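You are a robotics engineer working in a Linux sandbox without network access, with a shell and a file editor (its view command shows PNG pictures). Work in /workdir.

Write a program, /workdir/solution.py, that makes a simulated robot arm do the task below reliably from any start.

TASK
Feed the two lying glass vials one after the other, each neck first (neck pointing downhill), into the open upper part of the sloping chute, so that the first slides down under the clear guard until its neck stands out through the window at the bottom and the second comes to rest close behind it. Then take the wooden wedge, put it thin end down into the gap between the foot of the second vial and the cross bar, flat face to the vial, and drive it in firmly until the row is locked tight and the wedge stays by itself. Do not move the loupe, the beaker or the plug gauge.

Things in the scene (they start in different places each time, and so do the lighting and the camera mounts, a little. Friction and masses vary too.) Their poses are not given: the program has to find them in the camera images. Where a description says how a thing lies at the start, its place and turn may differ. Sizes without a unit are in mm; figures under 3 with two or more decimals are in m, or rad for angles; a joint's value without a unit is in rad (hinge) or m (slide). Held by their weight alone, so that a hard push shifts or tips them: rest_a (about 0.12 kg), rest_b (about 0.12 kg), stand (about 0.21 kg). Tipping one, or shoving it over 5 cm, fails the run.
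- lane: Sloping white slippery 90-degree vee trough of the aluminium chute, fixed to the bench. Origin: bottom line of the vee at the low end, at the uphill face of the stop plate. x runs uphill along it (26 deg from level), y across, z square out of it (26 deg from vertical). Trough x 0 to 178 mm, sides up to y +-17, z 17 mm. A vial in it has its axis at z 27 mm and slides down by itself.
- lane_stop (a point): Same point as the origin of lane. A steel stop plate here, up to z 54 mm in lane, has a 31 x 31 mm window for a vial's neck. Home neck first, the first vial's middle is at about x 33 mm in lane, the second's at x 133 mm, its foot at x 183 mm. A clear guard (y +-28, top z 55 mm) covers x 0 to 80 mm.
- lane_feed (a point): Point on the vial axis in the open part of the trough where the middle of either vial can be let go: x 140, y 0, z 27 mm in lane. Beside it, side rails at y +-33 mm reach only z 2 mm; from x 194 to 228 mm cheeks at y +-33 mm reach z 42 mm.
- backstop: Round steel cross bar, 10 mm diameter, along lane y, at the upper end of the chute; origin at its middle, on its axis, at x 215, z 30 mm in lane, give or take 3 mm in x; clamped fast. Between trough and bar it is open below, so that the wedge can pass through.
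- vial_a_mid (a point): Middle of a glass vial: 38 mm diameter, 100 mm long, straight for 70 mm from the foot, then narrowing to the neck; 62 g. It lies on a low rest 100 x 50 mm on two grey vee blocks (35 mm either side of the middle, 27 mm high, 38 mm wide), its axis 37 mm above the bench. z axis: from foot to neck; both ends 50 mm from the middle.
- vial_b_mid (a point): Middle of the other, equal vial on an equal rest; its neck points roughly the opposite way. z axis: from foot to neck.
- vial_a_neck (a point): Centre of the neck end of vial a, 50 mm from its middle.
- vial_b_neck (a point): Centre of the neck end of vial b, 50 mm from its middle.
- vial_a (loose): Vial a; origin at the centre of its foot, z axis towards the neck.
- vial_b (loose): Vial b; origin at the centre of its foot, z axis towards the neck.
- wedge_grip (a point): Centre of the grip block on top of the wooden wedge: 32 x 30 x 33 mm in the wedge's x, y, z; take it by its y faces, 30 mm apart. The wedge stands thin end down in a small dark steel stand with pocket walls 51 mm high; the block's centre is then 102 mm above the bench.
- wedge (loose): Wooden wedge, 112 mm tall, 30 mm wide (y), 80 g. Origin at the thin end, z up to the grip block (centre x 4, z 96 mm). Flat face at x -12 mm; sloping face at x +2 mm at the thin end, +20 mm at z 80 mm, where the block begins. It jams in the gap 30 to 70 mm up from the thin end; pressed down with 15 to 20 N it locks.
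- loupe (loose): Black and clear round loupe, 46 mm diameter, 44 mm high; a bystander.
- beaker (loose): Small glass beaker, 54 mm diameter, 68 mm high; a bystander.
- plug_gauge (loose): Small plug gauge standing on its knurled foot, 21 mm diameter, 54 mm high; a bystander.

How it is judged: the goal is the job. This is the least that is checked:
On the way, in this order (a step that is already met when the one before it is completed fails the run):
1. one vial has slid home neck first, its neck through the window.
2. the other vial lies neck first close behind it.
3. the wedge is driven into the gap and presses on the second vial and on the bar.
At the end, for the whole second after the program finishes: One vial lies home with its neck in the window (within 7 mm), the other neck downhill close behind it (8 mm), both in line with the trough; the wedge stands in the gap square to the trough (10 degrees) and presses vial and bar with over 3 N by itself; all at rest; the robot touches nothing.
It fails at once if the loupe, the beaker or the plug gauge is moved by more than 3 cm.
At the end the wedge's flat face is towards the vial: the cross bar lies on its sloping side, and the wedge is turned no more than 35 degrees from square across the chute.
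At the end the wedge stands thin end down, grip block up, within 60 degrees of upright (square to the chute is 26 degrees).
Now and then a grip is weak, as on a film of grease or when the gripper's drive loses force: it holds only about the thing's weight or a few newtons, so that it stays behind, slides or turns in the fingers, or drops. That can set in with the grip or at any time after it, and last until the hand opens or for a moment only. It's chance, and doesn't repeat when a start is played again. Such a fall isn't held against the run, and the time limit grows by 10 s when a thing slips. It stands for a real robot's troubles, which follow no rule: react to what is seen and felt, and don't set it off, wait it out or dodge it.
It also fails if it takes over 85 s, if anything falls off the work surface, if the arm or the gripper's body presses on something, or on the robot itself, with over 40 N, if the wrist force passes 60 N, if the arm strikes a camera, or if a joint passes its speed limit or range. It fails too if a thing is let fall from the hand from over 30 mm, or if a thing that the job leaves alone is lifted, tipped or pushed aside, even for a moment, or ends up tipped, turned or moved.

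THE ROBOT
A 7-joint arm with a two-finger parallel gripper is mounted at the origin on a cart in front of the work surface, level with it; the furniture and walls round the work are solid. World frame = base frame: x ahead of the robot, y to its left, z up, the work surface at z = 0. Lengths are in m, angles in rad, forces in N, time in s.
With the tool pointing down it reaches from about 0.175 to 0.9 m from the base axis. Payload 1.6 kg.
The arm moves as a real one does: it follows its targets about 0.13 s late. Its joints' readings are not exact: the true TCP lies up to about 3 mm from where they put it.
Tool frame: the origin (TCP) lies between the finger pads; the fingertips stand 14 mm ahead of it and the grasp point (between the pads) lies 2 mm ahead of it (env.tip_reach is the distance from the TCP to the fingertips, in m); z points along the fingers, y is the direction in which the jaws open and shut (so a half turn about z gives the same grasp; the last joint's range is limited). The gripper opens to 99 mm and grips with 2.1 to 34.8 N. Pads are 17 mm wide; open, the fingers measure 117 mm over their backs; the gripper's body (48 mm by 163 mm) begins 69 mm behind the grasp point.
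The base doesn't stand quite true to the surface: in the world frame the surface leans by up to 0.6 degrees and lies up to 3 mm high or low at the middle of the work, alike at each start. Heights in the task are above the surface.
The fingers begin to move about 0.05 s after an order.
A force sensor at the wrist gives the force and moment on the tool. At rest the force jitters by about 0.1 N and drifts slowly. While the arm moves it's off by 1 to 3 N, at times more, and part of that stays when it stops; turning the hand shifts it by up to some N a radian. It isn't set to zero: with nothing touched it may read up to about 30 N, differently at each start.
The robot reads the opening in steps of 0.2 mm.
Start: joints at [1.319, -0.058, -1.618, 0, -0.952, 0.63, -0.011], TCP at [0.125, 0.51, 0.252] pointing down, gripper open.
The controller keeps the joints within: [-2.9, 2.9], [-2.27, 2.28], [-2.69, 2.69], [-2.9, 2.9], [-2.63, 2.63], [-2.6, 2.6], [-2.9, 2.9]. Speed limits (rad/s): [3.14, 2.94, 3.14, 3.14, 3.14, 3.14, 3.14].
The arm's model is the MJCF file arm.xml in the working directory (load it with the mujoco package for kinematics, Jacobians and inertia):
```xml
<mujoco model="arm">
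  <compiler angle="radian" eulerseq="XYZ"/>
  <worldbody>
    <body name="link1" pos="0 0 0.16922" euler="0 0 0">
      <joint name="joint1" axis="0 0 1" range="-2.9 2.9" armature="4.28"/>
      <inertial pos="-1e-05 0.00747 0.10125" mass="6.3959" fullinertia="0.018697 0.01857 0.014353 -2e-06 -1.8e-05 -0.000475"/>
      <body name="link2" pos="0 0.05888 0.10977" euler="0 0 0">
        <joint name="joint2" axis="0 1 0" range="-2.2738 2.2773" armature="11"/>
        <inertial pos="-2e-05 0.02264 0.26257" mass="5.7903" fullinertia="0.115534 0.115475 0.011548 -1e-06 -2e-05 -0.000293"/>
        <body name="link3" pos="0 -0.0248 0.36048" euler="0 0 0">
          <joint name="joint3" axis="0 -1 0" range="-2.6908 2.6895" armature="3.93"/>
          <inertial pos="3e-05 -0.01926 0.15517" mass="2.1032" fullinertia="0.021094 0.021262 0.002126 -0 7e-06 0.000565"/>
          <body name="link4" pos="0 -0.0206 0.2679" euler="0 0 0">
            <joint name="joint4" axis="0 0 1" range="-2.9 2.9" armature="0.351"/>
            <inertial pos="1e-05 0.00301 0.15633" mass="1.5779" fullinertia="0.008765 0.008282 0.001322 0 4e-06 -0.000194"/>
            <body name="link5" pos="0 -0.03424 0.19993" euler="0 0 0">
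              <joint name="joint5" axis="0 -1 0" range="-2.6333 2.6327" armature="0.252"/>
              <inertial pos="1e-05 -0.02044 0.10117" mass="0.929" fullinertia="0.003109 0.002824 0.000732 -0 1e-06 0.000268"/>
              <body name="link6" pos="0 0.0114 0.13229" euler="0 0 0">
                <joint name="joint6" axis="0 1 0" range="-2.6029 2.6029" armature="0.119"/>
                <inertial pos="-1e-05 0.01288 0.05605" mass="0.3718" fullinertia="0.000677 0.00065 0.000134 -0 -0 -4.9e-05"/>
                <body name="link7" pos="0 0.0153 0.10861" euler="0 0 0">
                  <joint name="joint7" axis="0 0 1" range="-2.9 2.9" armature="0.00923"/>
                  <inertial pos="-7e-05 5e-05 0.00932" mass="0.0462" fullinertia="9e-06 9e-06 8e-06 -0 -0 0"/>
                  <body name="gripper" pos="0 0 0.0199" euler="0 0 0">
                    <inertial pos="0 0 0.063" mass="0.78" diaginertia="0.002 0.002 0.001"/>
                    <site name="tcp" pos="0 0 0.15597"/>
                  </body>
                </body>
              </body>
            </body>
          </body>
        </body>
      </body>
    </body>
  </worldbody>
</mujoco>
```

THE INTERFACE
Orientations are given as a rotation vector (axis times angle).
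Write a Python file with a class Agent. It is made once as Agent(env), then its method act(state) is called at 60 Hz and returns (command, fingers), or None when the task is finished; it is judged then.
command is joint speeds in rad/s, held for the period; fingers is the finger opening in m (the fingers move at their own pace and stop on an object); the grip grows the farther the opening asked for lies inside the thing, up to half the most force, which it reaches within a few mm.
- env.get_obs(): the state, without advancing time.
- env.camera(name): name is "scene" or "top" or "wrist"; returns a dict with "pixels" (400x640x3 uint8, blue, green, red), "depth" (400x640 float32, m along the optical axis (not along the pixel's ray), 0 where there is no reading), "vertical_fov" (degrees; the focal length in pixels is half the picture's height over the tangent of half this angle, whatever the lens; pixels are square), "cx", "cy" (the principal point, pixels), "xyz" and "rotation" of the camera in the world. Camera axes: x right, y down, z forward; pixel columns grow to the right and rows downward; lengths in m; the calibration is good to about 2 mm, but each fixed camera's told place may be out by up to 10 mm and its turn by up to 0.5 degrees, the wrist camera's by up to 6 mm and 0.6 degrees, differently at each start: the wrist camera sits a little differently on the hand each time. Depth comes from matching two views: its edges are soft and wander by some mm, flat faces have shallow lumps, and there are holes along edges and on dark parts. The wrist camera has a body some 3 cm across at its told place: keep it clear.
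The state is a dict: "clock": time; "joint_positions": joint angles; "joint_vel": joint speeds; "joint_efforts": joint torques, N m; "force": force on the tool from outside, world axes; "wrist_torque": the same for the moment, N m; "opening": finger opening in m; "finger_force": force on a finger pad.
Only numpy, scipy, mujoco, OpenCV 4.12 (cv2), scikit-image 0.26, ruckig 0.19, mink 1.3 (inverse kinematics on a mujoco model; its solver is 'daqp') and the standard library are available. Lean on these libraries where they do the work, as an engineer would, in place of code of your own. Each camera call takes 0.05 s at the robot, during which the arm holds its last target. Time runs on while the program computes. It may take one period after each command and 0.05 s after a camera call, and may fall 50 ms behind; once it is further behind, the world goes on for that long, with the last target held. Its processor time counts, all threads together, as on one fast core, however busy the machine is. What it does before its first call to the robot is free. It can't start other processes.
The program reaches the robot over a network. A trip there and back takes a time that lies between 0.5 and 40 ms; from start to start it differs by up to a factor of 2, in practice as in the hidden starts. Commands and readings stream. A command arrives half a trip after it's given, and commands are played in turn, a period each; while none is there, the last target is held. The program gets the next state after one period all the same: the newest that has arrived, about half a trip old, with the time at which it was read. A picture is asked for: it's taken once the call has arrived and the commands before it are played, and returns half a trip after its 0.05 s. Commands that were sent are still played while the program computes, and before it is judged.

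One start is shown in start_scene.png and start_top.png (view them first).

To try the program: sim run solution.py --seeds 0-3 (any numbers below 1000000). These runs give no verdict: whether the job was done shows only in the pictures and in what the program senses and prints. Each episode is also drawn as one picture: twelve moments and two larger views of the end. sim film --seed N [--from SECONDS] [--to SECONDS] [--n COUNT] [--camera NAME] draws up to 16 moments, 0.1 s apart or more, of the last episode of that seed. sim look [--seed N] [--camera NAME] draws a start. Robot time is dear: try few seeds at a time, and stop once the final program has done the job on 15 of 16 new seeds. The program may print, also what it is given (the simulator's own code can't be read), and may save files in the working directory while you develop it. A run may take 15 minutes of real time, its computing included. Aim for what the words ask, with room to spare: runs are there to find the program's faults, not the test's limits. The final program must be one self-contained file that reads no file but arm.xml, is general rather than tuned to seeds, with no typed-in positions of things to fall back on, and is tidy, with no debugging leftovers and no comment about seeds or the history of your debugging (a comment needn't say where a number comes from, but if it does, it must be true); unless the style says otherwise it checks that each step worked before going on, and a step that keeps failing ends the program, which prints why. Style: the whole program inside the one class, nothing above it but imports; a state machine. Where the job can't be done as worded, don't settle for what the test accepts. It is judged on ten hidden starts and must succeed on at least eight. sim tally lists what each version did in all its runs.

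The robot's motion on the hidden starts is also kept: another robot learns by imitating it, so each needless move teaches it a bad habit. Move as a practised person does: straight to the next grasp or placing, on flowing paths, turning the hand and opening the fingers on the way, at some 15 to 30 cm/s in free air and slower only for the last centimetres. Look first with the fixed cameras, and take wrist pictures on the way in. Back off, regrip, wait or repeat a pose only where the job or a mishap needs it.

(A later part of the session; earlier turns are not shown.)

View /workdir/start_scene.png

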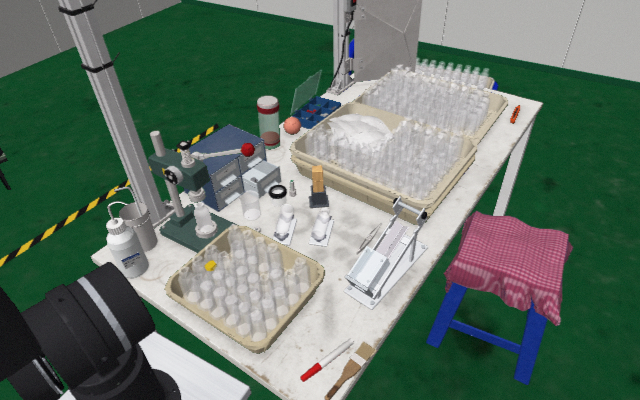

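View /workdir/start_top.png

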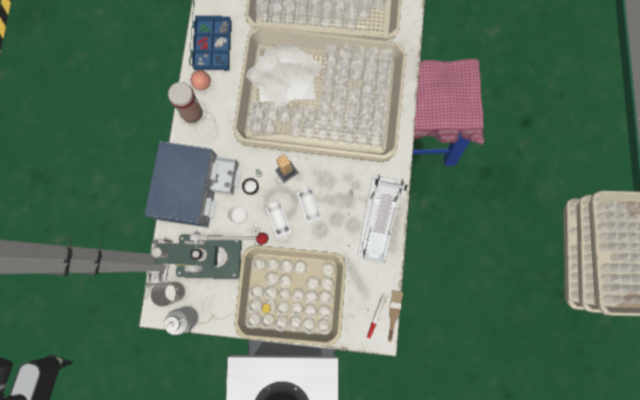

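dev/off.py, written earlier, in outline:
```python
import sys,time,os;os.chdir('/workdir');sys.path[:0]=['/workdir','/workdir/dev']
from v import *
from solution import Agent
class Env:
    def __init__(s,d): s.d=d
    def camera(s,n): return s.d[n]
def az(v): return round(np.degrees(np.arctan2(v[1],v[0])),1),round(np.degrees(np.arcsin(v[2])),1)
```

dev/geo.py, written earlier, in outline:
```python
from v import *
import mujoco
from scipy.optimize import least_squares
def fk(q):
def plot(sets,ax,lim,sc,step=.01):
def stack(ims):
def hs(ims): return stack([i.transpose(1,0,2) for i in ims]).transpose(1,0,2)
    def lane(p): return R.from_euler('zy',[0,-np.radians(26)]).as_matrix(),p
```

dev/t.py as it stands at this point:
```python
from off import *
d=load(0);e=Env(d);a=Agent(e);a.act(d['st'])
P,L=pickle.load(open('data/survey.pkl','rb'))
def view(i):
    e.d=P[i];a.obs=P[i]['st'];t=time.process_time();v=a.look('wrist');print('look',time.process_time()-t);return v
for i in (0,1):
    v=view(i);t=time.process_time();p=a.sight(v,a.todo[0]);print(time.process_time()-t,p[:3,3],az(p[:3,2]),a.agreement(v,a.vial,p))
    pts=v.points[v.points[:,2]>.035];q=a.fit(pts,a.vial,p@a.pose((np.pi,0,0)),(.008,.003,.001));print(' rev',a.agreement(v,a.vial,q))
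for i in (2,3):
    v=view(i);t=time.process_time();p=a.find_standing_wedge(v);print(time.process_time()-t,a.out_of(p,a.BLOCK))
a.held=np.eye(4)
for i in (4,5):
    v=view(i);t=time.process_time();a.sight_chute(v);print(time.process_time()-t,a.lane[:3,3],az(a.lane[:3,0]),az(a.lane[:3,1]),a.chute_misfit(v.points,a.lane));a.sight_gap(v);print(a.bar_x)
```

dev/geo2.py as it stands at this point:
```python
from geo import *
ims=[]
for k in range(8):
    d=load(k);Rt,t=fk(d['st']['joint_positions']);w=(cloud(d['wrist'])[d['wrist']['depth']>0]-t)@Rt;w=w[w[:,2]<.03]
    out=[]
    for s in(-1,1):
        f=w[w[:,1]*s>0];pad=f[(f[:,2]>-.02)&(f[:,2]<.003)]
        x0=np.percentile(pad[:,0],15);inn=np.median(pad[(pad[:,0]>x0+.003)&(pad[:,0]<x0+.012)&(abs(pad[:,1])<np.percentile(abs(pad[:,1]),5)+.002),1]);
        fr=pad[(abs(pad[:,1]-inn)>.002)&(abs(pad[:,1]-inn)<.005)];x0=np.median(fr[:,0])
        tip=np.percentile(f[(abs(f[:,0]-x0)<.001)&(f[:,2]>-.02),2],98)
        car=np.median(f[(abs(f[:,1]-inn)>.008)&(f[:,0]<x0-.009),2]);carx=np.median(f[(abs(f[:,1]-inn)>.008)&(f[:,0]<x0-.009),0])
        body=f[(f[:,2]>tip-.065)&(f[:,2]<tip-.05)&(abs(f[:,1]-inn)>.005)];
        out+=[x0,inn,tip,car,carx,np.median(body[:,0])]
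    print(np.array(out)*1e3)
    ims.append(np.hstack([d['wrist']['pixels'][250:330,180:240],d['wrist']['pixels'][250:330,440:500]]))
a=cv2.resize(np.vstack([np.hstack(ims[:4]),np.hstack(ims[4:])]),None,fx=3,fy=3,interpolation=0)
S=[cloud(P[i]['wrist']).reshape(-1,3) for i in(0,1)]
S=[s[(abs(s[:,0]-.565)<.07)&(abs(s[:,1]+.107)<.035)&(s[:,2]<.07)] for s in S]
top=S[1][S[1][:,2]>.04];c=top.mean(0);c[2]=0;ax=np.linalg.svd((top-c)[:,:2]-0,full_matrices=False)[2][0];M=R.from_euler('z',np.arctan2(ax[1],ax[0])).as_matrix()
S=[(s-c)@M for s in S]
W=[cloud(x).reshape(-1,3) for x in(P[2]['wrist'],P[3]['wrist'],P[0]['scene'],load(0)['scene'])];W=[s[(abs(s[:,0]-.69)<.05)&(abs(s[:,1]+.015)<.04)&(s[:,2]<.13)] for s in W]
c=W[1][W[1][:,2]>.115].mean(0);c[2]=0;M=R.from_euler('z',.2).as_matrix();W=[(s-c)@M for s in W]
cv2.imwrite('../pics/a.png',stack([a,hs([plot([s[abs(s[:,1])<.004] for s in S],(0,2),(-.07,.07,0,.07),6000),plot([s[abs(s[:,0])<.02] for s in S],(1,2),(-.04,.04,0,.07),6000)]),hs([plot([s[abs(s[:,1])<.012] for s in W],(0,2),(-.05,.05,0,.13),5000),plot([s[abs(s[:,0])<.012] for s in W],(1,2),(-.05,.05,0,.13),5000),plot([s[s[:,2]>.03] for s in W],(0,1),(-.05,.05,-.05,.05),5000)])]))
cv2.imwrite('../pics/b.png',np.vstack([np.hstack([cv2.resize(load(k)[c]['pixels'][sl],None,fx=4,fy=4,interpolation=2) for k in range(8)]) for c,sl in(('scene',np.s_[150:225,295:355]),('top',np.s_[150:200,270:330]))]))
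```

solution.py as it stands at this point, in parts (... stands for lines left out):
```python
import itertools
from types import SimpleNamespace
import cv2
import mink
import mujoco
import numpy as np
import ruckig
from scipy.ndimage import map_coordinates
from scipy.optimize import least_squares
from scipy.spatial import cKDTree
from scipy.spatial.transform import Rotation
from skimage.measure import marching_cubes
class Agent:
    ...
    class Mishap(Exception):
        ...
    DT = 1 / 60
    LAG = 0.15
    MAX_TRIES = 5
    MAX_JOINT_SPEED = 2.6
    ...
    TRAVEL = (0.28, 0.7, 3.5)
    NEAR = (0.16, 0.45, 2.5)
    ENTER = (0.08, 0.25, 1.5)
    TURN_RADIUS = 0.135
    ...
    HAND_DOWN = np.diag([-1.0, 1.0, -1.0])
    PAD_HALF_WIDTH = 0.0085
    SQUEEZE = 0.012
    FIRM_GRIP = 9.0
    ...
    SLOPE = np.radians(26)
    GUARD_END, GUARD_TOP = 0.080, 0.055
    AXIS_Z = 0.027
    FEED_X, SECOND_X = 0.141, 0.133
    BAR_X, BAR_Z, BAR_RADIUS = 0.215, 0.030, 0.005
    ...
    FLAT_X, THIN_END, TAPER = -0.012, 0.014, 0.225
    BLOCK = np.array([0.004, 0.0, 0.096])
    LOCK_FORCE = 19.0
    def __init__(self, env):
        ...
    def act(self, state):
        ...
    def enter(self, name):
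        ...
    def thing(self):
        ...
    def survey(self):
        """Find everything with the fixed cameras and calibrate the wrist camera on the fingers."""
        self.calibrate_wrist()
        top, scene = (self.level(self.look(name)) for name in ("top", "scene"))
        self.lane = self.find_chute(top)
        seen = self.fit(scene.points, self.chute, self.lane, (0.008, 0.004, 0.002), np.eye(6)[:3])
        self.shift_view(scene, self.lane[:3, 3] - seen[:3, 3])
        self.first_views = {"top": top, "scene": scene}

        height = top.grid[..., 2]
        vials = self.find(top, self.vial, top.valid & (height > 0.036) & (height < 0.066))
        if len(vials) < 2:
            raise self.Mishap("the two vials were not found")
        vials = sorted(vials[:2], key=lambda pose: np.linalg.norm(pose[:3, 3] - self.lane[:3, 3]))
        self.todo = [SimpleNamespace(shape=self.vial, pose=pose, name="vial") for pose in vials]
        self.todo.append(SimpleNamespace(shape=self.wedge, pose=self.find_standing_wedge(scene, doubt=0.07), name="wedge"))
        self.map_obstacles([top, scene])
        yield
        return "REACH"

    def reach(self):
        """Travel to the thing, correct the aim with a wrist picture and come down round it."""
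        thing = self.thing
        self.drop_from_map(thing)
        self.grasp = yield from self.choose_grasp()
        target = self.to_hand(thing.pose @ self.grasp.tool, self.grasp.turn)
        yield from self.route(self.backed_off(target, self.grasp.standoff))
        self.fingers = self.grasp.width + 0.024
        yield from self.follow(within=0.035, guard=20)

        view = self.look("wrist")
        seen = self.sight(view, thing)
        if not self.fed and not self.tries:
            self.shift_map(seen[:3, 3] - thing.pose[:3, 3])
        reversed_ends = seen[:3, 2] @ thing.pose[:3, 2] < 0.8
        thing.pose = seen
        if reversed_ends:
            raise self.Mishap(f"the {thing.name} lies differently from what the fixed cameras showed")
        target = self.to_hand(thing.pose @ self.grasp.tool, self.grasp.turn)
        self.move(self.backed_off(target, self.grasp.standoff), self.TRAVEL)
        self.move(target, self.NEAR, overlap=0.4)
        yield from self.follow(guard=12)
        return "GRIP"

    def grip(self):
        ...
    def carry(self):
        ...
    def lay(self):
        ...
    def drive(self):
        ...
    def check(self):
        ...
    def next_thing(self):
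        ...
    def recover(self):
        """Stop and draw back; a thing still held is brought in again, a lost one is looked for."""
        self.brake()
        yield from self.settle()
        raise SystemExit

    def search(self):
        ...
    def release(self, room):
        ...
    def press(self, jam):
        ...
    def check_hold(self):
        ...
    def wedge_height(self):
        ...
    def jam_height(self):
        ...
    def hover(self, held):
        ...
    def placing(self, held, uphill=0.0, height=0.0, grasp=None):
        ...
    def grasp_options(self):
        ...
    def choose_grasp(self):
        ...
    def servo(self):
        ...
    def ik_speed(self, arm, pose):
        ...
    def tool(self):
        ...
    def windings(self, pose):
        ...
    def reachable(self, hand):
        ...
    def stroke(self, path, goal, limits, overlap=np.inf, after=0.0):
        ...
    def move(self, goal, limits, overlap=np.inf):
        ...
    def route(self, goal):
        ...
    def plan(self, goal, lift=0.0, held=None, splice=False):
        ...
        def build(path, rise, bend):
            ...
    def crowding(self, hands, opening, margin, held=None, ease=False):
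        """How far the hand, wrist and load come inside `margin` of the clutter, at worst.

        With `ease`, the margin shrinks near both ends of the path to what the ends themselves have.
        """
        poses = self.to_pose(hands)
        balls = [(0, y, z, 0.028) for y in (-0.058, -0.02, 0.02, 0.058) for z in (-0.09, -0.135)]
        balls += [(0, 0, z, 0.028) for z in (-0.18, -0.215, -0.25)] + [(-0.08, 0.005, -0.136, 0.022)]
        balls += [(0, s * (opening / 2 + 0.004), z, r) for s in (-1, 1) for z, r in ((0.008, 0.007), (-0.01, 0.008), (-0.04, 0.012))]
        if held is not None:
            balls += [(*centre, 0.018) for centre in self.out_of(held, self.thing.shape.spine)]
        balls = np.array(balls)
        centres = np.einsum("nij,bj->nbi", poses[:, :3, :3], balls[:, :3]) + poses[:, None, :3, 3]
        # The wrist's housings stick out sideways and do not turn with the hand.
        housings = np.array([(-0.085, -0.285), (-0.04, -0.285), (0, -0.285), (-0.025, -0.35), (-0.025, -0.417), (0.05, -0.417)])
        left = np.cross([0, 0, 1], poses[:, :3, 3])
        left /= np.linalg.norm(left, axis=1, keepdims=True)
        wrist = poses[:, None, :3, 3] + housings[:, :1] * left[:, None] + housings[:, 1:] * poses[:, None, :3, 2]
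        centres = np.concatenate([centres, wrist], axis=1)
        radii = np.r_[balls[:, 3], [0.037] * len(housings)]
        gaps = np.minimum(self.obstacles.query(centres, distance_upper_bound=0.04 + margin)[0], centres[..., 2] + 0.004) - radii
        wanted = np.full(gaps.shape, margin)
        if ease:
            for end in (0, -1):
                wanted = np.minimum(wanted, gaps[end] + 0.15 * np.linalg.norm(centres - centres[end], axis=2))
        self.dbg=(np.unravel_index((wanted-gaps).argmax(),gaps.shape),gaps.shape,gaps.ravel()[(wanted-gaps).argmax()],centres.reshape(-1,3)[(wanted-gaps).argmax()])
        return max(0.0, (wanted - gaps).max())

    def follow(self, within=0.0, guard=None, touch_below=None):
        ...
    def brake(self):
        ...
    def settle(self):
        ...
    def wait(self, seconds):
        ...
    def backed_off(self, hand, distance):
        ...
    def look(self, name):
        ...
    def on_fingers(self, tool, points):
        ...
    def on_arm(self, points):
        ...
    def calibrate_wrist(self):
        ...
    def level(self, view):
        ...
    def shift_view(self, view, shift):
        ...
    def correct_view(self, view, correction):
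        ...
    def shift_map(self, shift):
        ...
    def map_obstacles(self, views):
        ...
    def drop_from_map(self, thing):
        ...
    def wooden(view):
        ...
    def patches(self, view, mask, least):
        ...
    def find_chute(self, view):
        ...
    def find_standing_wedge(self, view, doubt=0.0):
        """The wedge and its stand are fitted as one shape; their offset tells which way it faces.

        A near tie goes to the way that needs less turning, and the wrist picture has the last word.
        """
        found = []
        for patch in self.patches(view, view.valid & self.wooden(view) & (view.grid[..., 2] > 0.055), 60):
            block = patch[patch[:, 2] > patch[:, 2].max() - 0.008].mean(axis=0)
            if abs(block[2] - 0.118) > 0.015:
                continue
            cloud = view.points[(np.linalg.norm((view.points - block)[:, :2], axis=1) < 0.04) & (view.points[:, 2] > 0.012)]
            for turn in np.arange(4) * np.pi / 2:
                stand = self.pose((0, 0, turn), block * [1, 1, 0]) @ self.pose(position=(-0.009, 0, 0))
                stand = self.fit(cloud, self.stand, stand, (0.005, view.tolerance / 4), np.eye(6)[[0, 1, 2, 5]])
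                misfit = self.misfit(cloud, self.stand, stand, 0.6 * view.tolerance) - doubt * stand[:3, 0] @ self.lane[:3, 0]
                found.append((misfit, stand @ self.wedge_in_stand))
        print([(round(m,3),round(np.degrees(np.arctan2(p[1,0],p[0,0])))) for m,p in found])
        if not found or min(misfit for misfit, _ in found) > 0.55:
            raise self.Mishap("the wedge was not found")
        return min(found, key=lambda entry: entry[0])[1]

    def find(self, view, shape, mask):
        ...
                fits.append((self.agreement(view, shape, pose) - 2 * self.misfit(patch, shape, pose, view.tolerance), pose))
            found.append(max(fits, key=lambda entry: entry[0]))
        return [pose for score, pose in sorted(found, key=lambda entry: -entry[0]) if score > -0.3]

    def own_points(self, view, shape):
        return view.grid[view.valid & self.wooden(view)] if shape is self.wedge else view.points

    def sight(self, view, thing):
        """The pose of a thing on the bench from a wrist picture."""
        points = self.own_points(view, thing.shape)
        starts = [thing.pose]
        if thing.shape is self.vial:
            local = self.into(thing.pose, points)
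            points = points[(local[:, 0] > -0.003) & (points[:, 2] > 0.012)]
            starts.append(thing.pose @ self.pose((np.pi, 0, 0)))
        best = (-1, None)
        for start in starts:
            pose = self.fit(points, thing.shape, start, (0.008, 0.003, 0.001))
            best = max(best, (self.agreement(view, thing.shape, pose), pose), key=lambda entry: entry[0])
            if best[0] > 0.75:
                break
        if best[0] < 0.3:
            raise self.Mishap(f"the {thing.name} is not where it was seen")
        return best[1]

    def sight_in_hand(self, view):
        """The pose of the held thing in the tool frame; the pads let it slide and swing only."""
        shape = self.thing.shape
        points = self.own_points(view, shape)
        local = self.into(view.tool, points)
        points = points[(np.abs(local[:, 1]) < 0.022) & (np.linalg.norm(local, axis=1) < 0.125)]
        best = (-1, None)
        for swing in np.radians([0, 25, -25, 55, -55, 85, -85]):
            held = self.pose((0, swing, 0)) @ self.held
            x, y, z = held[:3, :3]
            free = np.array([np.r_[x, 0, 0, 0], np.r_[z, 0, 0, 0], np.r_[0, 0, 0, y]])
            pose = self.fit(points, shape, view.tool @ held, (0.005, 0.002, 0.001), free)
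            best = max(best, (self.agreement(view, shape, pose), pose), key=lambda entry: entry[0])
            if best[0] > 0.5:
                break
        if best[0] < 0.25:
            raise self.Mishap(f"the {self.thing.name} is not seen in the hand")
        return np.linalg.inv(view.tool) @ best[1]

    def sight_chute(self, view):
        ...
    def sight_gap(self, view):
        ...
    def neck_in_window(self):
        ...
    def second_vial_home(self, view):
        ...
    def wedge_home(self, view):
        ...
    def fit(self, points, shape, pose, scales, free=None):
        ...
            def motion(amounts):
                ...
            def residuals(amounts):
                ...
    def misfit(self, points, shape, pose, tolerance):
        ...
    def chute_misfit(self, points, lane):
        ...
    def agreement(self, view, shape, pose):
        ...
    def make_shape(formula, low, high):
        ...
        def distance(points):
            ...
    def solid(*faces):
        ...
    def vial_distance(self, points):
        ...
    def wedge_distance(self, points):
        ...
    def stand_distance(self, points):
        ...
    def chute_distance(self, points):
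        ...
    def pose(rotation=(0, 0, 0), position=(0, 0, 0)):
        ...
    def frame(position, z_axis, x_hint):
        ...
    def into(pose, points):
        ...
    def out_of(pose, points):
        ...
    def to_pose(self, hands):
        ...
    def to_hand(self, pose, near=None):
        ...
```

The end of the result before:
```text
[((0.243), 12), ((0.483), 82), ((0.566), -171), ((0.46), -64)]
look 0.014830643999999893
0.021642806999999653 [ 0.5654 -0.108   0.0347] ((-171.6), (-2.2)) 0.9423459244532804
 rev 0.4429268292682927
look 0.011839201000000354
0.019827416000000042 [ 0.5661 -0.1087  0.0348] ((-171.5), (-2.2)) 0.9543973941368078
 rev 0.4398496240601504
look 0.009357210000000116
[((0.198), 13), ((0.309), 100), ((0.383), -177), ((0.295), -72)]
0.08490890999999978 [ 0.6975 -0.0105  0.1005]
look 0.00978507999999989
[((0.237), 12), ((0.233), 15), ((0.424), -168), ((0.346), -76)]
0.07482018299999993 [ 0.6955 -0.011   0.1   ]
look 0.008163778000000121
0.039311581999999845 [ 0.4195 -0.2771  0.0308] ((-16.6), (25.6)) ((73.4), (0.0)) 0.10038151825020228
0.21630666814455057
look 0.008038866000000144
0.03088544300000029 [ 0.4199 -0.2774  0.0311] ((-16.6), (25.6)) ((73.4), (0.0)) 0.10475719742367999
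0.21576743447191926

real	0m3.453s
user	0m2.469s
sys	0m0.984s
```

```bash
cd /workdir; python - <<'E'
s=open('solution.py').read()
s=s.replace("        print([(round(m,3),round(np.degrees(np.arctan2(p[1,0],p[0,0])))) for m,p in found])\n","")
s=s.replace("stand @ self.wedge_in_stand))\n","stand @ self.wedge_in_stand))\n                yield\n")
s=s.replace('''        self.todo.append(SimpleNamespace(shape=self.wedge, pose=self.find_standing_wedge(scene, doubt=0.07), name="wedge"))''','''        wedge = yield from self.find_standing_wedge(scene, doubt=0.07)
        self.todo.append(SimpleNamespace(shape=self.wedge, pose=wedge, name="wedge"))''')
s=s.replace("        self.map_obstacles([top, scene])\n        yield\n","        self.map_obstacles([top, scene])\n")
s=s.replace("seen = self.sight(view, thing)","seen = yield from self.sight(view, thing)")
s=s.replace('''        reversed_ends = seen[:3, 2] @ thing.pose[:3, 2] < 0.8
        thing.pose = seen
        if reversed_ends:
            raise self.Mishap(f"the {thing.name} lies differently from what the fixed cameras showed")
''','''        turned = Rotation.from_matrix(seen[:3, :3].T @ thing.pose[:3, :3]).magnitude() > 0.5
        thing.pose = seen
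        if turned:
            return "REACH"
        self.drop_from_map(thing)
''')
a=s.index("    def sight(self");b=s.index("    def sight_in_hand")
s=s[:a]+'''    def sight(self, view, thing):
        """The pose of a thing that is about to be grasped, from a wrist picture."""
        points = self.own_points(view, thing.shape)
        starts = [thing.pose]
        if thing.shape is self.vial:
            points = points[(self.into(thing.pose, points)[:, 0] > -0.003) & (points[:, 2] > 0.012)]
            starts.append(thing.pose @ self.pose((np.pi, 0, 0)))
        elif thing.pose[2, 2] > 0.98 and thing.pose[2, 3] < 0.015:
            starts = [(yield from self.find_standing_wedge(view))]
        best = (-1, None)
        for start in starts:
            pose = self.fit(points, thing.shape, start, (0.008, 0.003, 0.001))
            best = max(best, (self.agreement(view, thing.shape, pose), pose), key=lambda entry: entry[0])
            if best[0] > 0.75:
                break
        agreement, pose = best
        if agreement < 0.3:
            raise self.Mishap(f"the {thing.name} is not where it was seen")
        if thing.shape is self.wedge and abs(pose[2, 1]) < 0.5:
            # Faces seen edge-on do not hold the fit sideways, but the outline does.
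            local = self.into(pose, points)
            across = local[np.abs(self.wedge.distance(local)) < 0.003, 1]
            pose = pose @ self.pose(position=(0, np.mean(np.percentile(across, (2, 98))), 0))
        return pose

'''+s[b:]
s=s.replace("        self.dbg=(np.unravel_index((wanted-gaps).argmax(),gaps.shape),gaps.shape,gaps.ravel()[(wanted-gaps).argmax()],centres.reshape(-1,3)[(wanted-gaps).argmax()])\n","")
s=s.replace("        raise SystemExit\n",'        return "FAILED"\n')
open('solution.py','w').write(s)
E
cat > dev/tail.py <<'E'

import os, pickle, time
np.set_printoptions(precision=4, suppress=True, linewidth=200)
_Base = Agent
class _Env:
    def __init__(s, env, a): s.e=env; s.a=a; s.tip_reach=env.tip_reach; s.n=0
    def camera(s, n):
        c=s.e.camera(n); pickle.dump((n,c,s.a.obs,s.a.state,s.a.fed),open(f'{s.a.dir}/p{s.n:02d}.pkl','wb')); s.n+=1; return c
class Agent(_Base):
    def __init__(s, env):
        os.makedirs('logs',exist_ok=True); k=len(os.listdir('logs'))
        while 1:
            try: s.dir=f'logs/{k:03d}'; os.mkdir(s.dir); break
            except FileExistsError: k+=1
        print(s.dir); s.f=open(s.dir+'/log.pkl','wb',buffering=0); s.msg=[]
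        super().__init__(_Env(env,s))
    def say(s,*a): print(f"{s.obs['clock']:.2f}" if s.obs else '',*a)
    def enter(s,n):
        if s.obs and n in('REACH','DONE','FAILED','SEARCH'): s.say(n)
        super().enter(n)
    def act(s,st):
        t=time.process_time(); r=super().act(st)
        pickle.dump((st,s.state,s.fed,s.path[0].copy(),s.fingers,time.process_time()-t,s.lane,s.held),s.f); return r
    def sight(s,v,th):
        p=yield from super().sight(v,th); s.say('sight d',((p[:3,3]-th.pose[:3,3])*1e3).round(1),'ag %.2f'%s.agreement(v,th.shape,p),'turn %.2f %.2f'%(s.grasp.turn,s.grasp.place_turn)); return p
    def sight_in_hand(s,v):
        p=super().sight_in_hand(v); d=p@np.linalg.inv(s.held); s.say('inhand',(d[:3,3]*1e3).round(1),np.degrees(Rotation.from_matrix(d[:3,:3]).as_rotvec()).round(1),'ag %.2f'%s.agreement(v,s.thing.shape,v.tool@p),'ff %.1f'%s.obs['finger_force']); return p
    def sight_chute(s,v):
        o=s.lane.copy(); super().sight_chute(v); d=np.linalg.inv(o)@s.lane; s.say('chute d',((s.out_of(d,np.array([.14,0,.027]))-[.14,0,.027])*1e3).round(1),np.degrees(Rotation.from_matrix(d[:3,:3]).as_rotvec()).round(1))
    def sight_gap(s,v):
        o=s.foot_x; super().sight_gap(v); s.say('gap %.1f->%.1f %.1f jam %.1f'%(o*1e3,s.foot_x*1e3,s.bar_x*1e3,s.jam_height()*1e3))
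    def press(s,*a):
        yield from super().press(*a); s.say('pressed h %.1f'%(s.wedge_height()*1e3),((s.obs['force']-s.free_force)@s.lane[:3,:3]).round(1))
    def wedge_home(s,v):
        r=super().wedge_home(v);p=s.fit(s.own_points(v,s.wedge),s.wedge,s.thing.pose,(.004,.002,.001));d=np.linalg.inv(s.lane)@p
        s.say('wedge',r,(d[:3,3]*1e3).round(1),np.degrees(Rotation.from_matrix(d[:3,:3]).as_rotvec()).round(1),'ag %.2f'%s.agreement(v,s.wedge,p)); return r
E
cat > dev/go.sh <<'E'
cd /workdir; cat solution.py dev/tail.py $2 > dev/run.py; sim run dev/run.py --seeds $1
E
sh dev/go.sh 0
```

```text
seed 0: ran (9.92 s, 0.12 s of it while the program computed)
  peaks (forces smoothed over 0.04 s; joint_speed as a share of its limit): {'wrist_N': 4.67, 'joint_speed': 0.34}
  printed:
    logs/000
    0.37 REACH
    3.82 sight d [-0.5  1.  -0.7] ag 0.97 turn 0.13 -0.30
    6.32 inhand [0.5 0.  0.6] [0.  0.2 0. ] ag 0.89 ff 17.4
    6.40 chute d [ 5.7 -0.4  1.9] [1.3 1.8 1. ]
    8.1 s, CHECK: the first vial's neck is not in the window
    8.62 FAILED
seed 0 drawn, picture: /workdir/pics/film_10_0.png
1 run
```

View /workdir/pics/film_10_0.png

```bash
cd /workdir; cat > dev/lg.py <<'E'
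from off import *
import glob
def log(k):
    f=open(f'logs/{k:03d}/log.pkl','rb');L=[]
    while 1:
        try:L.append(pickle.load(f))
        except EOFError:return L
def pics(k): return [pickle.load(open(f,'rb')) for f in sorted(glob.glob(f'logs/{k:03d}/p*.pkl'))]
def sheet(k,idx=None,out='pics/a.png'):
    ims=[]
    for i,(n,c,o,st,fed) in enumerate(pics(k)):
        if (idx is None and i<3) or (idx is not None and i not in idx): continue
        im=np.hstack([cv2.convertScaleAbs(c['pixels'],alpha=1.5 if n=='wrist' else 1),hm(c,-.01,.25)]);cv2.putText(im,f"{i} {st} {o['clock']:.1f}",(5,25),0,.8,(0,0,255),2);ims.append(im)
    if len(ims)%2: ims.append(ims[0]*0)
    cv2.imwrite(out,cv2.resize(np.vstack([np.hstack(ims[i:i+2]) for i in range(0,len(ims),2)]),None,fx=.75,fy=.75,interpolation=3))
def trace(k,t0,t1,step=3):
    a=Agent(Env(None));L=log(k)
    for st,s,fed,p,f,ct,lane,held in L[::step]:
        if t0<=st['clock']<=t1:
            a.obs=st;T=a.tool();print('%.2f'%st['clock'],s,(a.into(lane,p[:3])*1e3).round(1),(a.into(lane,T[:3,3])*1e3).round(1),(st['force']@lane[:3,:3]).round(1),'%.1f %.1f %.1f'%(f*1e3,st['opening']*1e3,st['finger_force']),round(ct*1e3))
if __name__=='__main__': exec(sys.argv[1])
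E
python dev/lg.py "sheet(0);trace(0,4.5,8.3,4)"
```

View /workdir/pics/a.png

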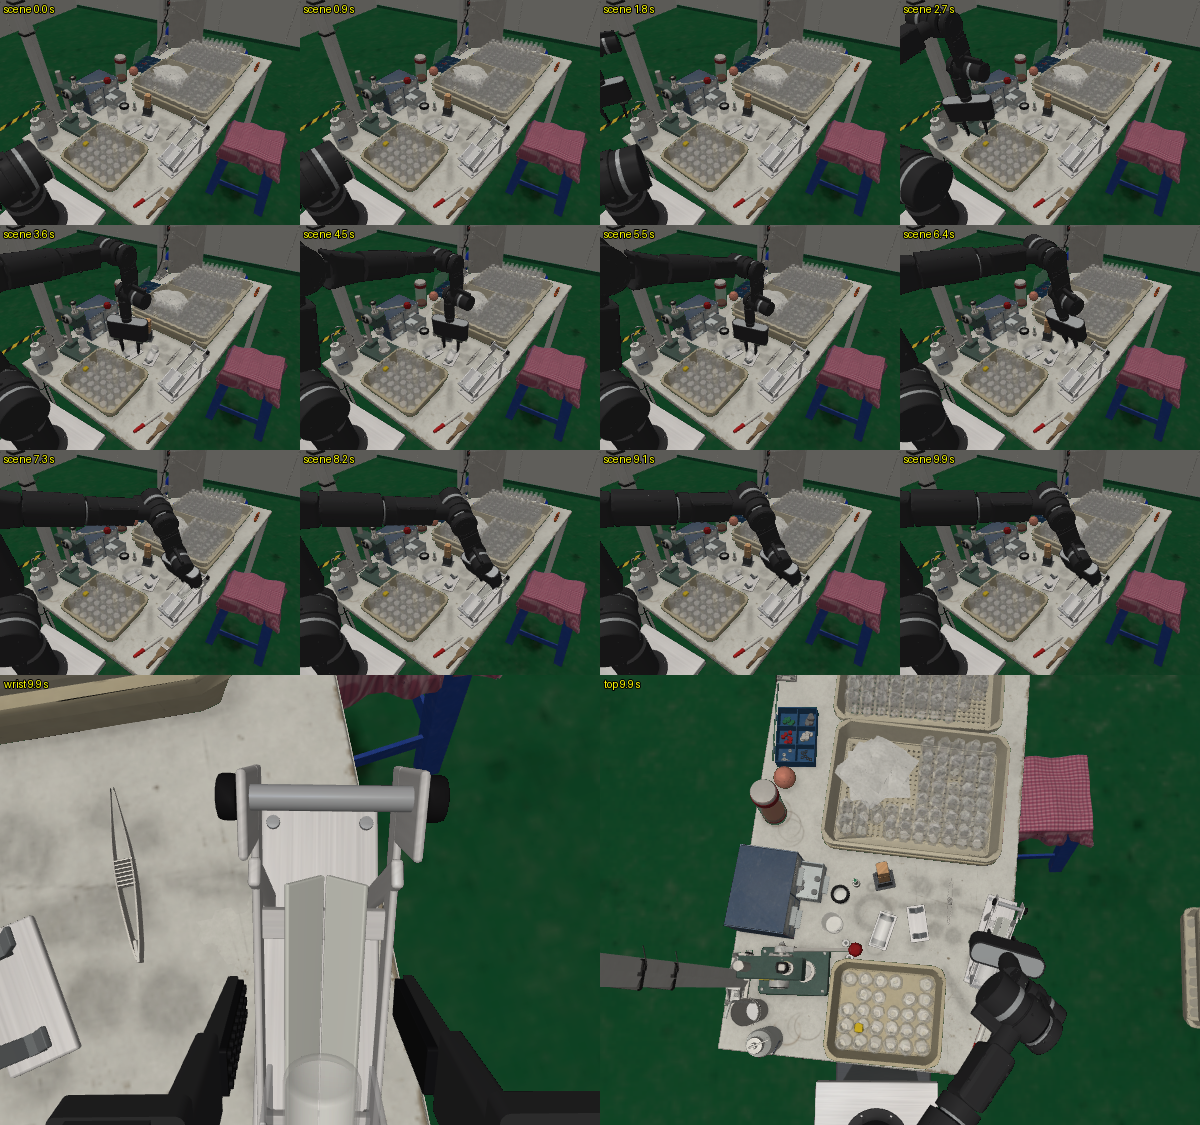

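```text
4.50 REACH [102.6 201.4 -14.1] [111.3 201.1   4.8] [ -1.3   6.6 -13.1] 62.0 62.0 0.0 0
4.57 REACH [ 99.5 201.5 -20.8] [107.7 201.2  -3.2] [ -0.9   7.  -13.4] 62.0 62.0 0.0 0
4.63 REACH [ 97.3 201.6 -25.8] [104.  201.4 -11.3] [ -0.7   6.9 -13.4] 62.0 62.0 0.0 0
4.70 REACH [ 95.9 201.7 -29. ] [100.4 201.4 -18.6] [ -1.1   5.3 -12.7] 62.0 62.0 0.0 0
4.77 REACH [ 95.2 201.7 -30.5] [ 97.7 201.5 -24.2] [ -1.6   5.1 -12.6] 62.0 62.0 0.0 0
4.83 REACH [ 95.  201.7 -30.9] [ 96.  201.6 -27.9] [ -1.4   6.4 -13.3] 62.0 62.0 0.0 0
4.90 GRIP [ 95.  201.7 -30.9] [ 95.5 201.6 -29.7] [ -1.    6.3 -12.8] 26.0 62.0 0.0 16
4.97 GRIP [ 95.  201.7 -30.9] [ 95.7 201.7 -30.3] [ -1.    6.5 -12.6] 26.0 61.6 0.0 0
5.03 GRIP [ 95.  201.7 -30.9] [ 96.  201.7 -30.4] [ -1.2   6.4 -12.7] 26.0 51.2 0.0 0
5.10 CARRY [ 95.  201.7 -30.9] [ 96.2 201.7 -30.5] [ -1.3   6.8 -11.8] 26.0 37.6 17.4 0
5.17 CARRY [ 95.2 201.7 -30.6] [ 96.1 201.7 -30.5] [ -1.6   6.3 -13. ] 26.0 37.6 17.4 0
5.23 CARRY [ 95.9 201.7 -29.2] [ 96.2 201.7 -30.5] [ -1.4   6.5 -12.9] 26.0 37.6 17.4 1
5.30 CARRY [ 97.6 201.7 -25.6] [ 96.  201.7 -30.3] [ -1.3   6.4 -13.5] 26.0 37.6 17.4 0
5.37 CARRY [100.7 201.7 -19.3] [ 95.9 201.7 -29.1] [ -1.8   6.4 -13.5] 26.0 37.6 17.4 0
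5.43 CARRY [105.  201.7 -10.5] [ 97.1 201.7 -26.1] [ -2.    6.4 -13.9] 26.0 37.6 17.4 0
5.50 CARRY [110.2 201.4   0.1] [ 99.8 201.7 -20.3] [ -2.3   5.5 -13.4] 26.0 37.6 17.4 0
5.57 CARRY [115.9 200.   12. ] [104.2 201.7 -11.8] [ -1.7   5.4 -12.7] 26.0 37.6 17.4 0
5.63 CARRY [122.1 196.6  24.7] [110.  201.8  -1.3] [ -2.9   6.9 -13. ] 26.0 37.6 17.4 0
5.70 CARRY [128.4 190.5  37.7] [116.5 200.8  10.4] [ -0.7   6.3 -12.6] 26.0 37.6 17.4 0
5.77 CARRY [134.3 181.8  50. ] [123.  197.6  22.9] [  0.2   6.2 -13.6] 26.0 37.6 17.4 1
5.83 CARRY [139.4 170.8  60.8] [129.4 191.9  35.5] [ -0.5   5.8 -14.1] 26.0 37.6 17.4 0
5.90 CARRY [143.7 158.4  69.8] [135.8 183.8  48. ] [  0.2   4.9 -12.1] 26.0 37.6 17.4 0
5.97 CARRY [147.2 145.   77.3] [141.6 173.5  59.5] [  1.8   7.3 -11.9] 26.0 37.6 17.4 0
6.03 CARRY [150.1 130.4  83.6] [145.9 161.2  69.5] [ -0.5   6.6 -12.3] 26.0 37.6 17.4 0
6.10 CARRY [152.3 114.7  88.7] [149.6 147.6  77.7] [ -0.2   7.2 -12.2] 26.0 37.6 17.4 0
6.17 CARRY [153.8  98.   92. ] [152.6 133.3  84.5] [ -1.2   5.2 -11.4] 26.0 37.6 17.4 0
6.23 CARRY [154.3  81.2  93.4] [155.  117.8  89.8] [ -1.7   4.9 -11.6] 26.0 37.6 17.4 0
6.30 CARRY [153.9  65.1  93.1] [156.7 101.5  93.7] [ -1.5   3.5 -11.8] 26.0 37.6 17.4 0
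6.43 LAY [146.3  51.9  88.6] [149.3  73.3  93.8] [ -2.1   3.8 -12.7] 26.0 37.6 17.4 0
6.50 LAY [145.6  37.9  86.9] [149.3  64.6  94.1] [ -2.    5.1 -12.3] 26.0 37.6 17.4 0
6.57 LAY [146.2  25.2  85.5] [150.1  53.9  92.4] [ -0.9   3.8 -12.4] 26.0 37.6 17.4 0
6.63 LAY [147.5  14.5  84.6] [148.4  41.4  90.6] [ -0.8   4.9 -12.7] 26.0 37.6 17.4 0
6.70 LAY [148.5   6.8  83.8] [147.5  29.   89.3] [  1.7   5.2 -12.3] 26.0 37.6 17.4 0
6.77 LAY [148.6   2.3  82.4] [148.5  17.6  88.6] [ -0.5   4.2 -12.8] 26.0 37.6 17.4 0
6.83 LAY [148.4   0.5  79.8] [150.2   8.5  87.7] [  0.9   3.8 -11.9] 26.0 37.6 17.4 0
6.90 LAY [148.1   0.   75.4] [151.    2.7  85.9] [ -0.    4.2 -10.7] 26.0 37.6 17.4 0
6.97 LAY [147.9   0.   69.4] [150.6   0.3  82.7] [ -0.2   4.5 -11.8] 26.0 37.6 17.4 0
7.03 LAY [147.6   0.   62.3] [150.   -0.1  78. ] [  0.6   4.6 -11.9] 26.0 37.6 17.4 0
7.10 LAY [147.3  -0.   54.9] [149.5  -0.3  71.9] [  0.3   5.2 -11.4] 26.0 37.6 17.4 0
7.17 LAY [147.   -0.   47.9] [149.   -0.2  64.7] [  0.3   6.  -10.5] 26.0 37.6 17.4 0
7.23 LAY [146.7  -0.   42. ] [148.2   0.   56.8] [ -0.8   6.  -12.4] 26.0 37.6 17.4 1
7.30 LAY [146.6  -0.   38. ] [147.3   0.2  49.3] [ -0.5   4.8 -12.7] 26.0 37.6 17.4 0
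7.37 LAY [146.5  -0.   35.9] [146.5   0.3  42.9] [  0.1   5.1 -12.6] 26.0 37.6 17.4 1
7.43 LAY [146.5  -0.   35.1] [146.    0.3  38.5] [ -0.7   5.4 -12.5] 26.0 37.6 17.4 0
7.50 LAY [146.5   0.   35.1] [146.2  -0.   36.2] [-1.5  1.7 -6.4] 26.0 37.6 17.4 0
7.57 LAY [146.5   0.   35.1] [147.5  -0.7  35.9] [-0.4  3.2 -9.9] 26.0 37.6 17.4 0
7.63 LAY [146.5   0.   35.1] [147.6  -0.8  35.9] [ -0.5   3.4 -10.5] 54.0 37.6 17.4 1
7.70 CHECK [146.5  -0.   35.1] [147.5  -0.3  35.9] [ -0.3   5.  -12.1] 54.0 45.0 0.1 0
7.77 CHECK [146.5   0.   35.3] [147.3   0.   35.8] [ -0.1   5.1 -11.8] 54.0 51.8 0.0 0
7.83 CHECK [146.4   0.   36.5] [147.3   0.1  35.8] [  0.    5.  -11.8] 54.0 53.4 0.0 0
7.90 CHECK [146.4  -0.   39.3] [147.3   0.1  36. ] [ -0.1   5.2 -11.7] 54.0 53.8 0.0 0
7.97 CHECK [146.4   0.   44.1] [147.4   0.3  36.9] [  0.    4.9 -12. ] 54.0 54.0 0.0 0
8.03 CHECK [146.4   0.   50.7] [147.2   0.8  39.1] [ -0.    4.6 -12.5] 54.0 54.0 0.0 0
8.10 RECOVER [146.4   0.   58.4] [146.6   1.   43.3] [  0.2   5.  -11.9] 54.0 54.0 0.0 145
8.23 RECOVER [146.4  -0.   65.3] [147.5   0.3  55.2] [  0.3   5.  -11. ] 54.0 54.0 0.0 0
8.30 RECOVER [146.4   0.   70.2] [148.   0.  60.] [  0.8   4.6 -12.1] 54.0 54.0 0.0 0
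```

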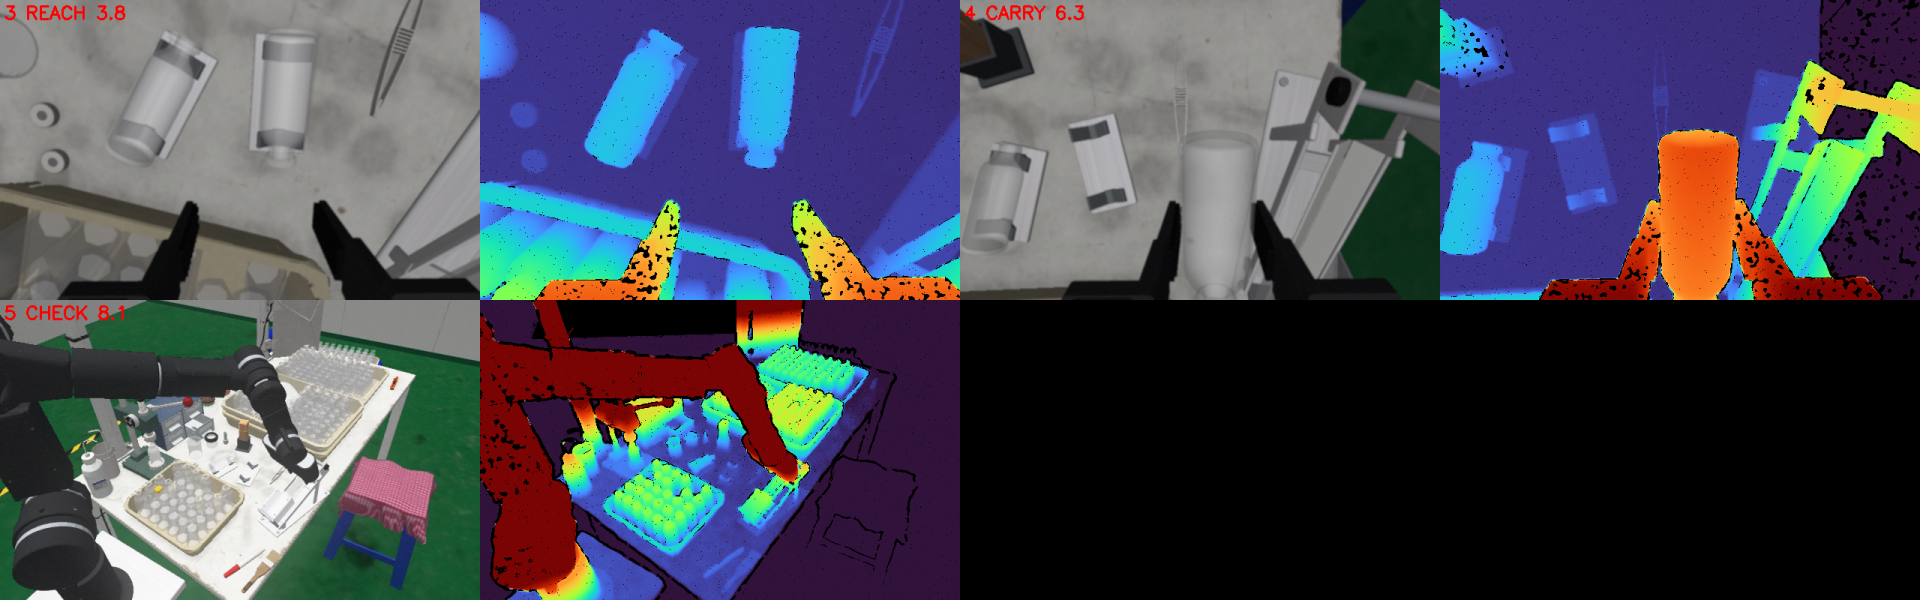

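```bash
cd /workdir; cat > dev/t.py <<'E'
from lg import *
os.chdir('dev');from geo import plot,hs,stack;os.chdir('..')
Q=pics(0);L=log(0);e=Env({q[0]:q[1] for q in Q[:3]});a=Agent(e);a.obs=Q[0][2]
a.act(a.obs);run(a.routine) if a.state=='SURVEY' else 0
def view(i):
    e.d={Q[i][0]:Q[i][1]};a.obs=Q[i][2];return a.look(Q[i][0])
true=a.pose((0,0,np.radians(-16.6)),(.4197,-.2772,.031))@a.pose((0,-np.radians(25.6),0))
v=view(4);s=view(5)
S=[a.into(true,x.points) for x in (v,s,a.first_views['scene'])];S=[x[abs(x[:,1])<.045] for x in S]
f=lambda i:cv2.erode(i,np.ones((2,2)))
cv2.imwrite('pics/a.png',stack([f(plot([x[abs(x[:,1])<.02] for x in S],(0,2),(-.04,.24,-.02,.07),5000)),plot([S[0][(S[0][:,2]>-.01)&(S[0][:,2]<.06)]],(0,1),(-.04,.24,-.05,.05),5000),hs([plot([S[0][(S[0][:,0]>p)&(S[0][:,0]<q)]],(1,2),(-.05,.05,-.02,.05),5000) for p,q in((.1,.14),(.16,.175),(.205,.225))])]))
on=np.vstack([np.eye(6)[:3], [0, 0, 0, np.sin(a.SLOPE), 0, np.cos(a.SLOPE)]])
for fr in (None,on):
    l=a.fit(v.points,a.chute,a.lane,(.004,.002,.001),fr);d=np.linalg.inv(true)@l;print(a.out_of(d,np.array([.14,0,.027])),np.degrees(R.from_matrix(d[:3,:3]).as_rotvec()))
E
python dev/t.py
```

View /workdir/pics/a.png

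```text
[0.139  0.0033 0.0278] [1.4517 1.452  0.6311]
[0.1372 0.0039 0.0279] [ 0.1528 -0.4     0.3161]
```

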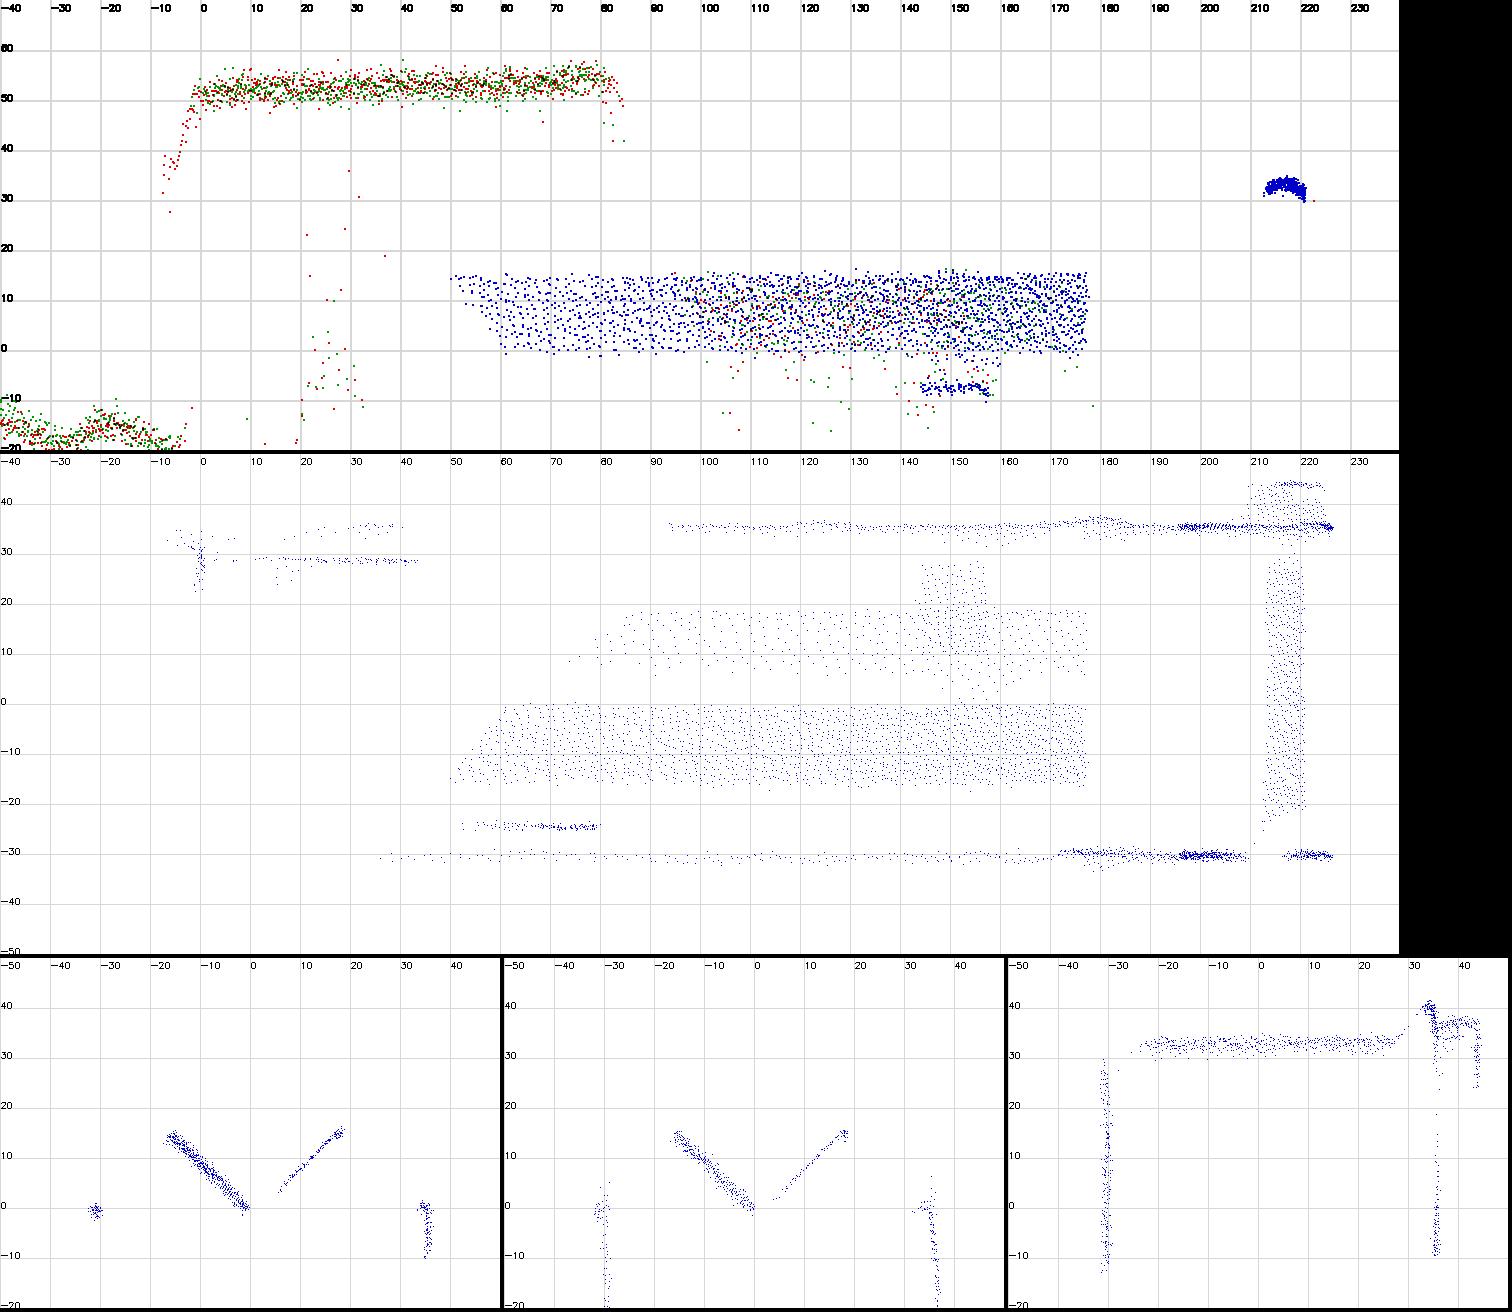

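```bash
cd /workdir; cat >> dev/t.py <<'E'
f0=a.first_views['scene']
def px(p):
    c=a.into(s.camera,a.out_of(true,np.array(p)));return np.round(c[:2]/c[2]*s.focal+[s.cx,s.cy]).astype(int)
u,w=px([-.012,0,.03]);print(u,w,px([-.017,0,.027]),px([-.004,0,.054]))
np.set_printoptions(linewidth=250);print(((f0.depth-s.depth)[w-9:w+10,u-10:u+11]*1e3).round().astype(int))
cv2.imwrite('pics/a.png',cv2.resize(np.hstack([x.pixels[w-40:w+25,u-30:u+50] for x in(f0,s)]),None,fx=8,fy=8,interpolation=2))
E
python dev/t.py; sim film --seed 0 --from 7.5 --to 8.6 --n 12 --camera wrist
```

View /workdir/pics/a.png

```text
[0.139  0.0033 0.0278] [1.4517 1.452  0.6311]
[0.1372 0.0039 0.0279] [ 0.1528 -0.4     0.3161]
354 296 [353 298] [354 289]
[[-2  0 -1  0  1  3 16 25 23  8 -2 -1  0  2 -3 -2 -3 -1  1 -3  2]
 [ 3  4  1  1  1  2 12 25 35 21  8  0  3  2 -7  0 -1  2 -1  4 -2]
 [-2 -2  2 -3 -3  2 33 40 47 36 23  8  1 -1  1 -1 -2 -3  2 -3  2]
 [-2 -2 -2  0  2 13 38 46 54 50 38 18  7  6 -2  2 -5  1 -3 -1 -2]
 [ 2 -3 -1  0  8  6 15 38 50 58 47 27 10  2 -1 -3  3  1 -3  0 -4]
 [-3  1  6  0  0  4 11 21 47 56 58 46 26  9  2  3 -1  0  1 -1 -1]
 [ 2 -2 -1  1  1  0  2 11 28 49 58 52 39 23  8  1 -3 -7 -4 -2  1]
 [ 2  2  1  2 -1 -4  0  0  7 26 42 52 40 39 19  1 -3 -2  2  3  0]
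 [-3  1  6 -2 -2 -1  0  0  1 11 30 39 51 37 31 12 -5 -1 -3  1  0]
 [-2  2  3  2  3 -2 -1 -3  4 -1  6 21 34 41 39 21  0 -2 -6  0  2]
 [-2  3  1  1  2 -1 -2 -1  0  2  3  6 18 29 25 11  0 -4 -2 -4 -1]
 [ 3  2 -2  0 -5  2  3  2 -2  1  3  6  5  9  8  3 -1  1  1 -5  1]
 [ 2 -8  2  0  2  1  0  1  1  0  0  0  1  3  3 -1 -2  0 -7 -7  3]
 [ 2 -3 -2 -2  0 -1  1 -3 -2  6  1 -5  2 -1  0  3 -3  4  1 -4 -6]
 [-4  1 -4  2  1 -1  0  0  2  4 -4 -3 -4 -5 -5 -4  1  0 -1 -2  1]
 [-2  1 -3  1 -3  4 -3  1 -3  1 -3 -1  1 -1  2 -4 -4  0  5 -1  2]
 [ 2  2 -2 -3 -5 -1 -1 -1 -1  4  3 -1  4  0 -6  0 -3  3  4  2 -4]
 [-4  1 -1 -2  0 -4 -3 -5 -2  4  3  0  2 -4  3  1 -3  1 -3  0  0]
 [ 2  0 -1  1 -3 -2 -1 -4  0 -5 -3  3  0  2 -2 -1 -5  0 -1 -1 -2]]
picture: /workdir/pics/part_0_0.png
```

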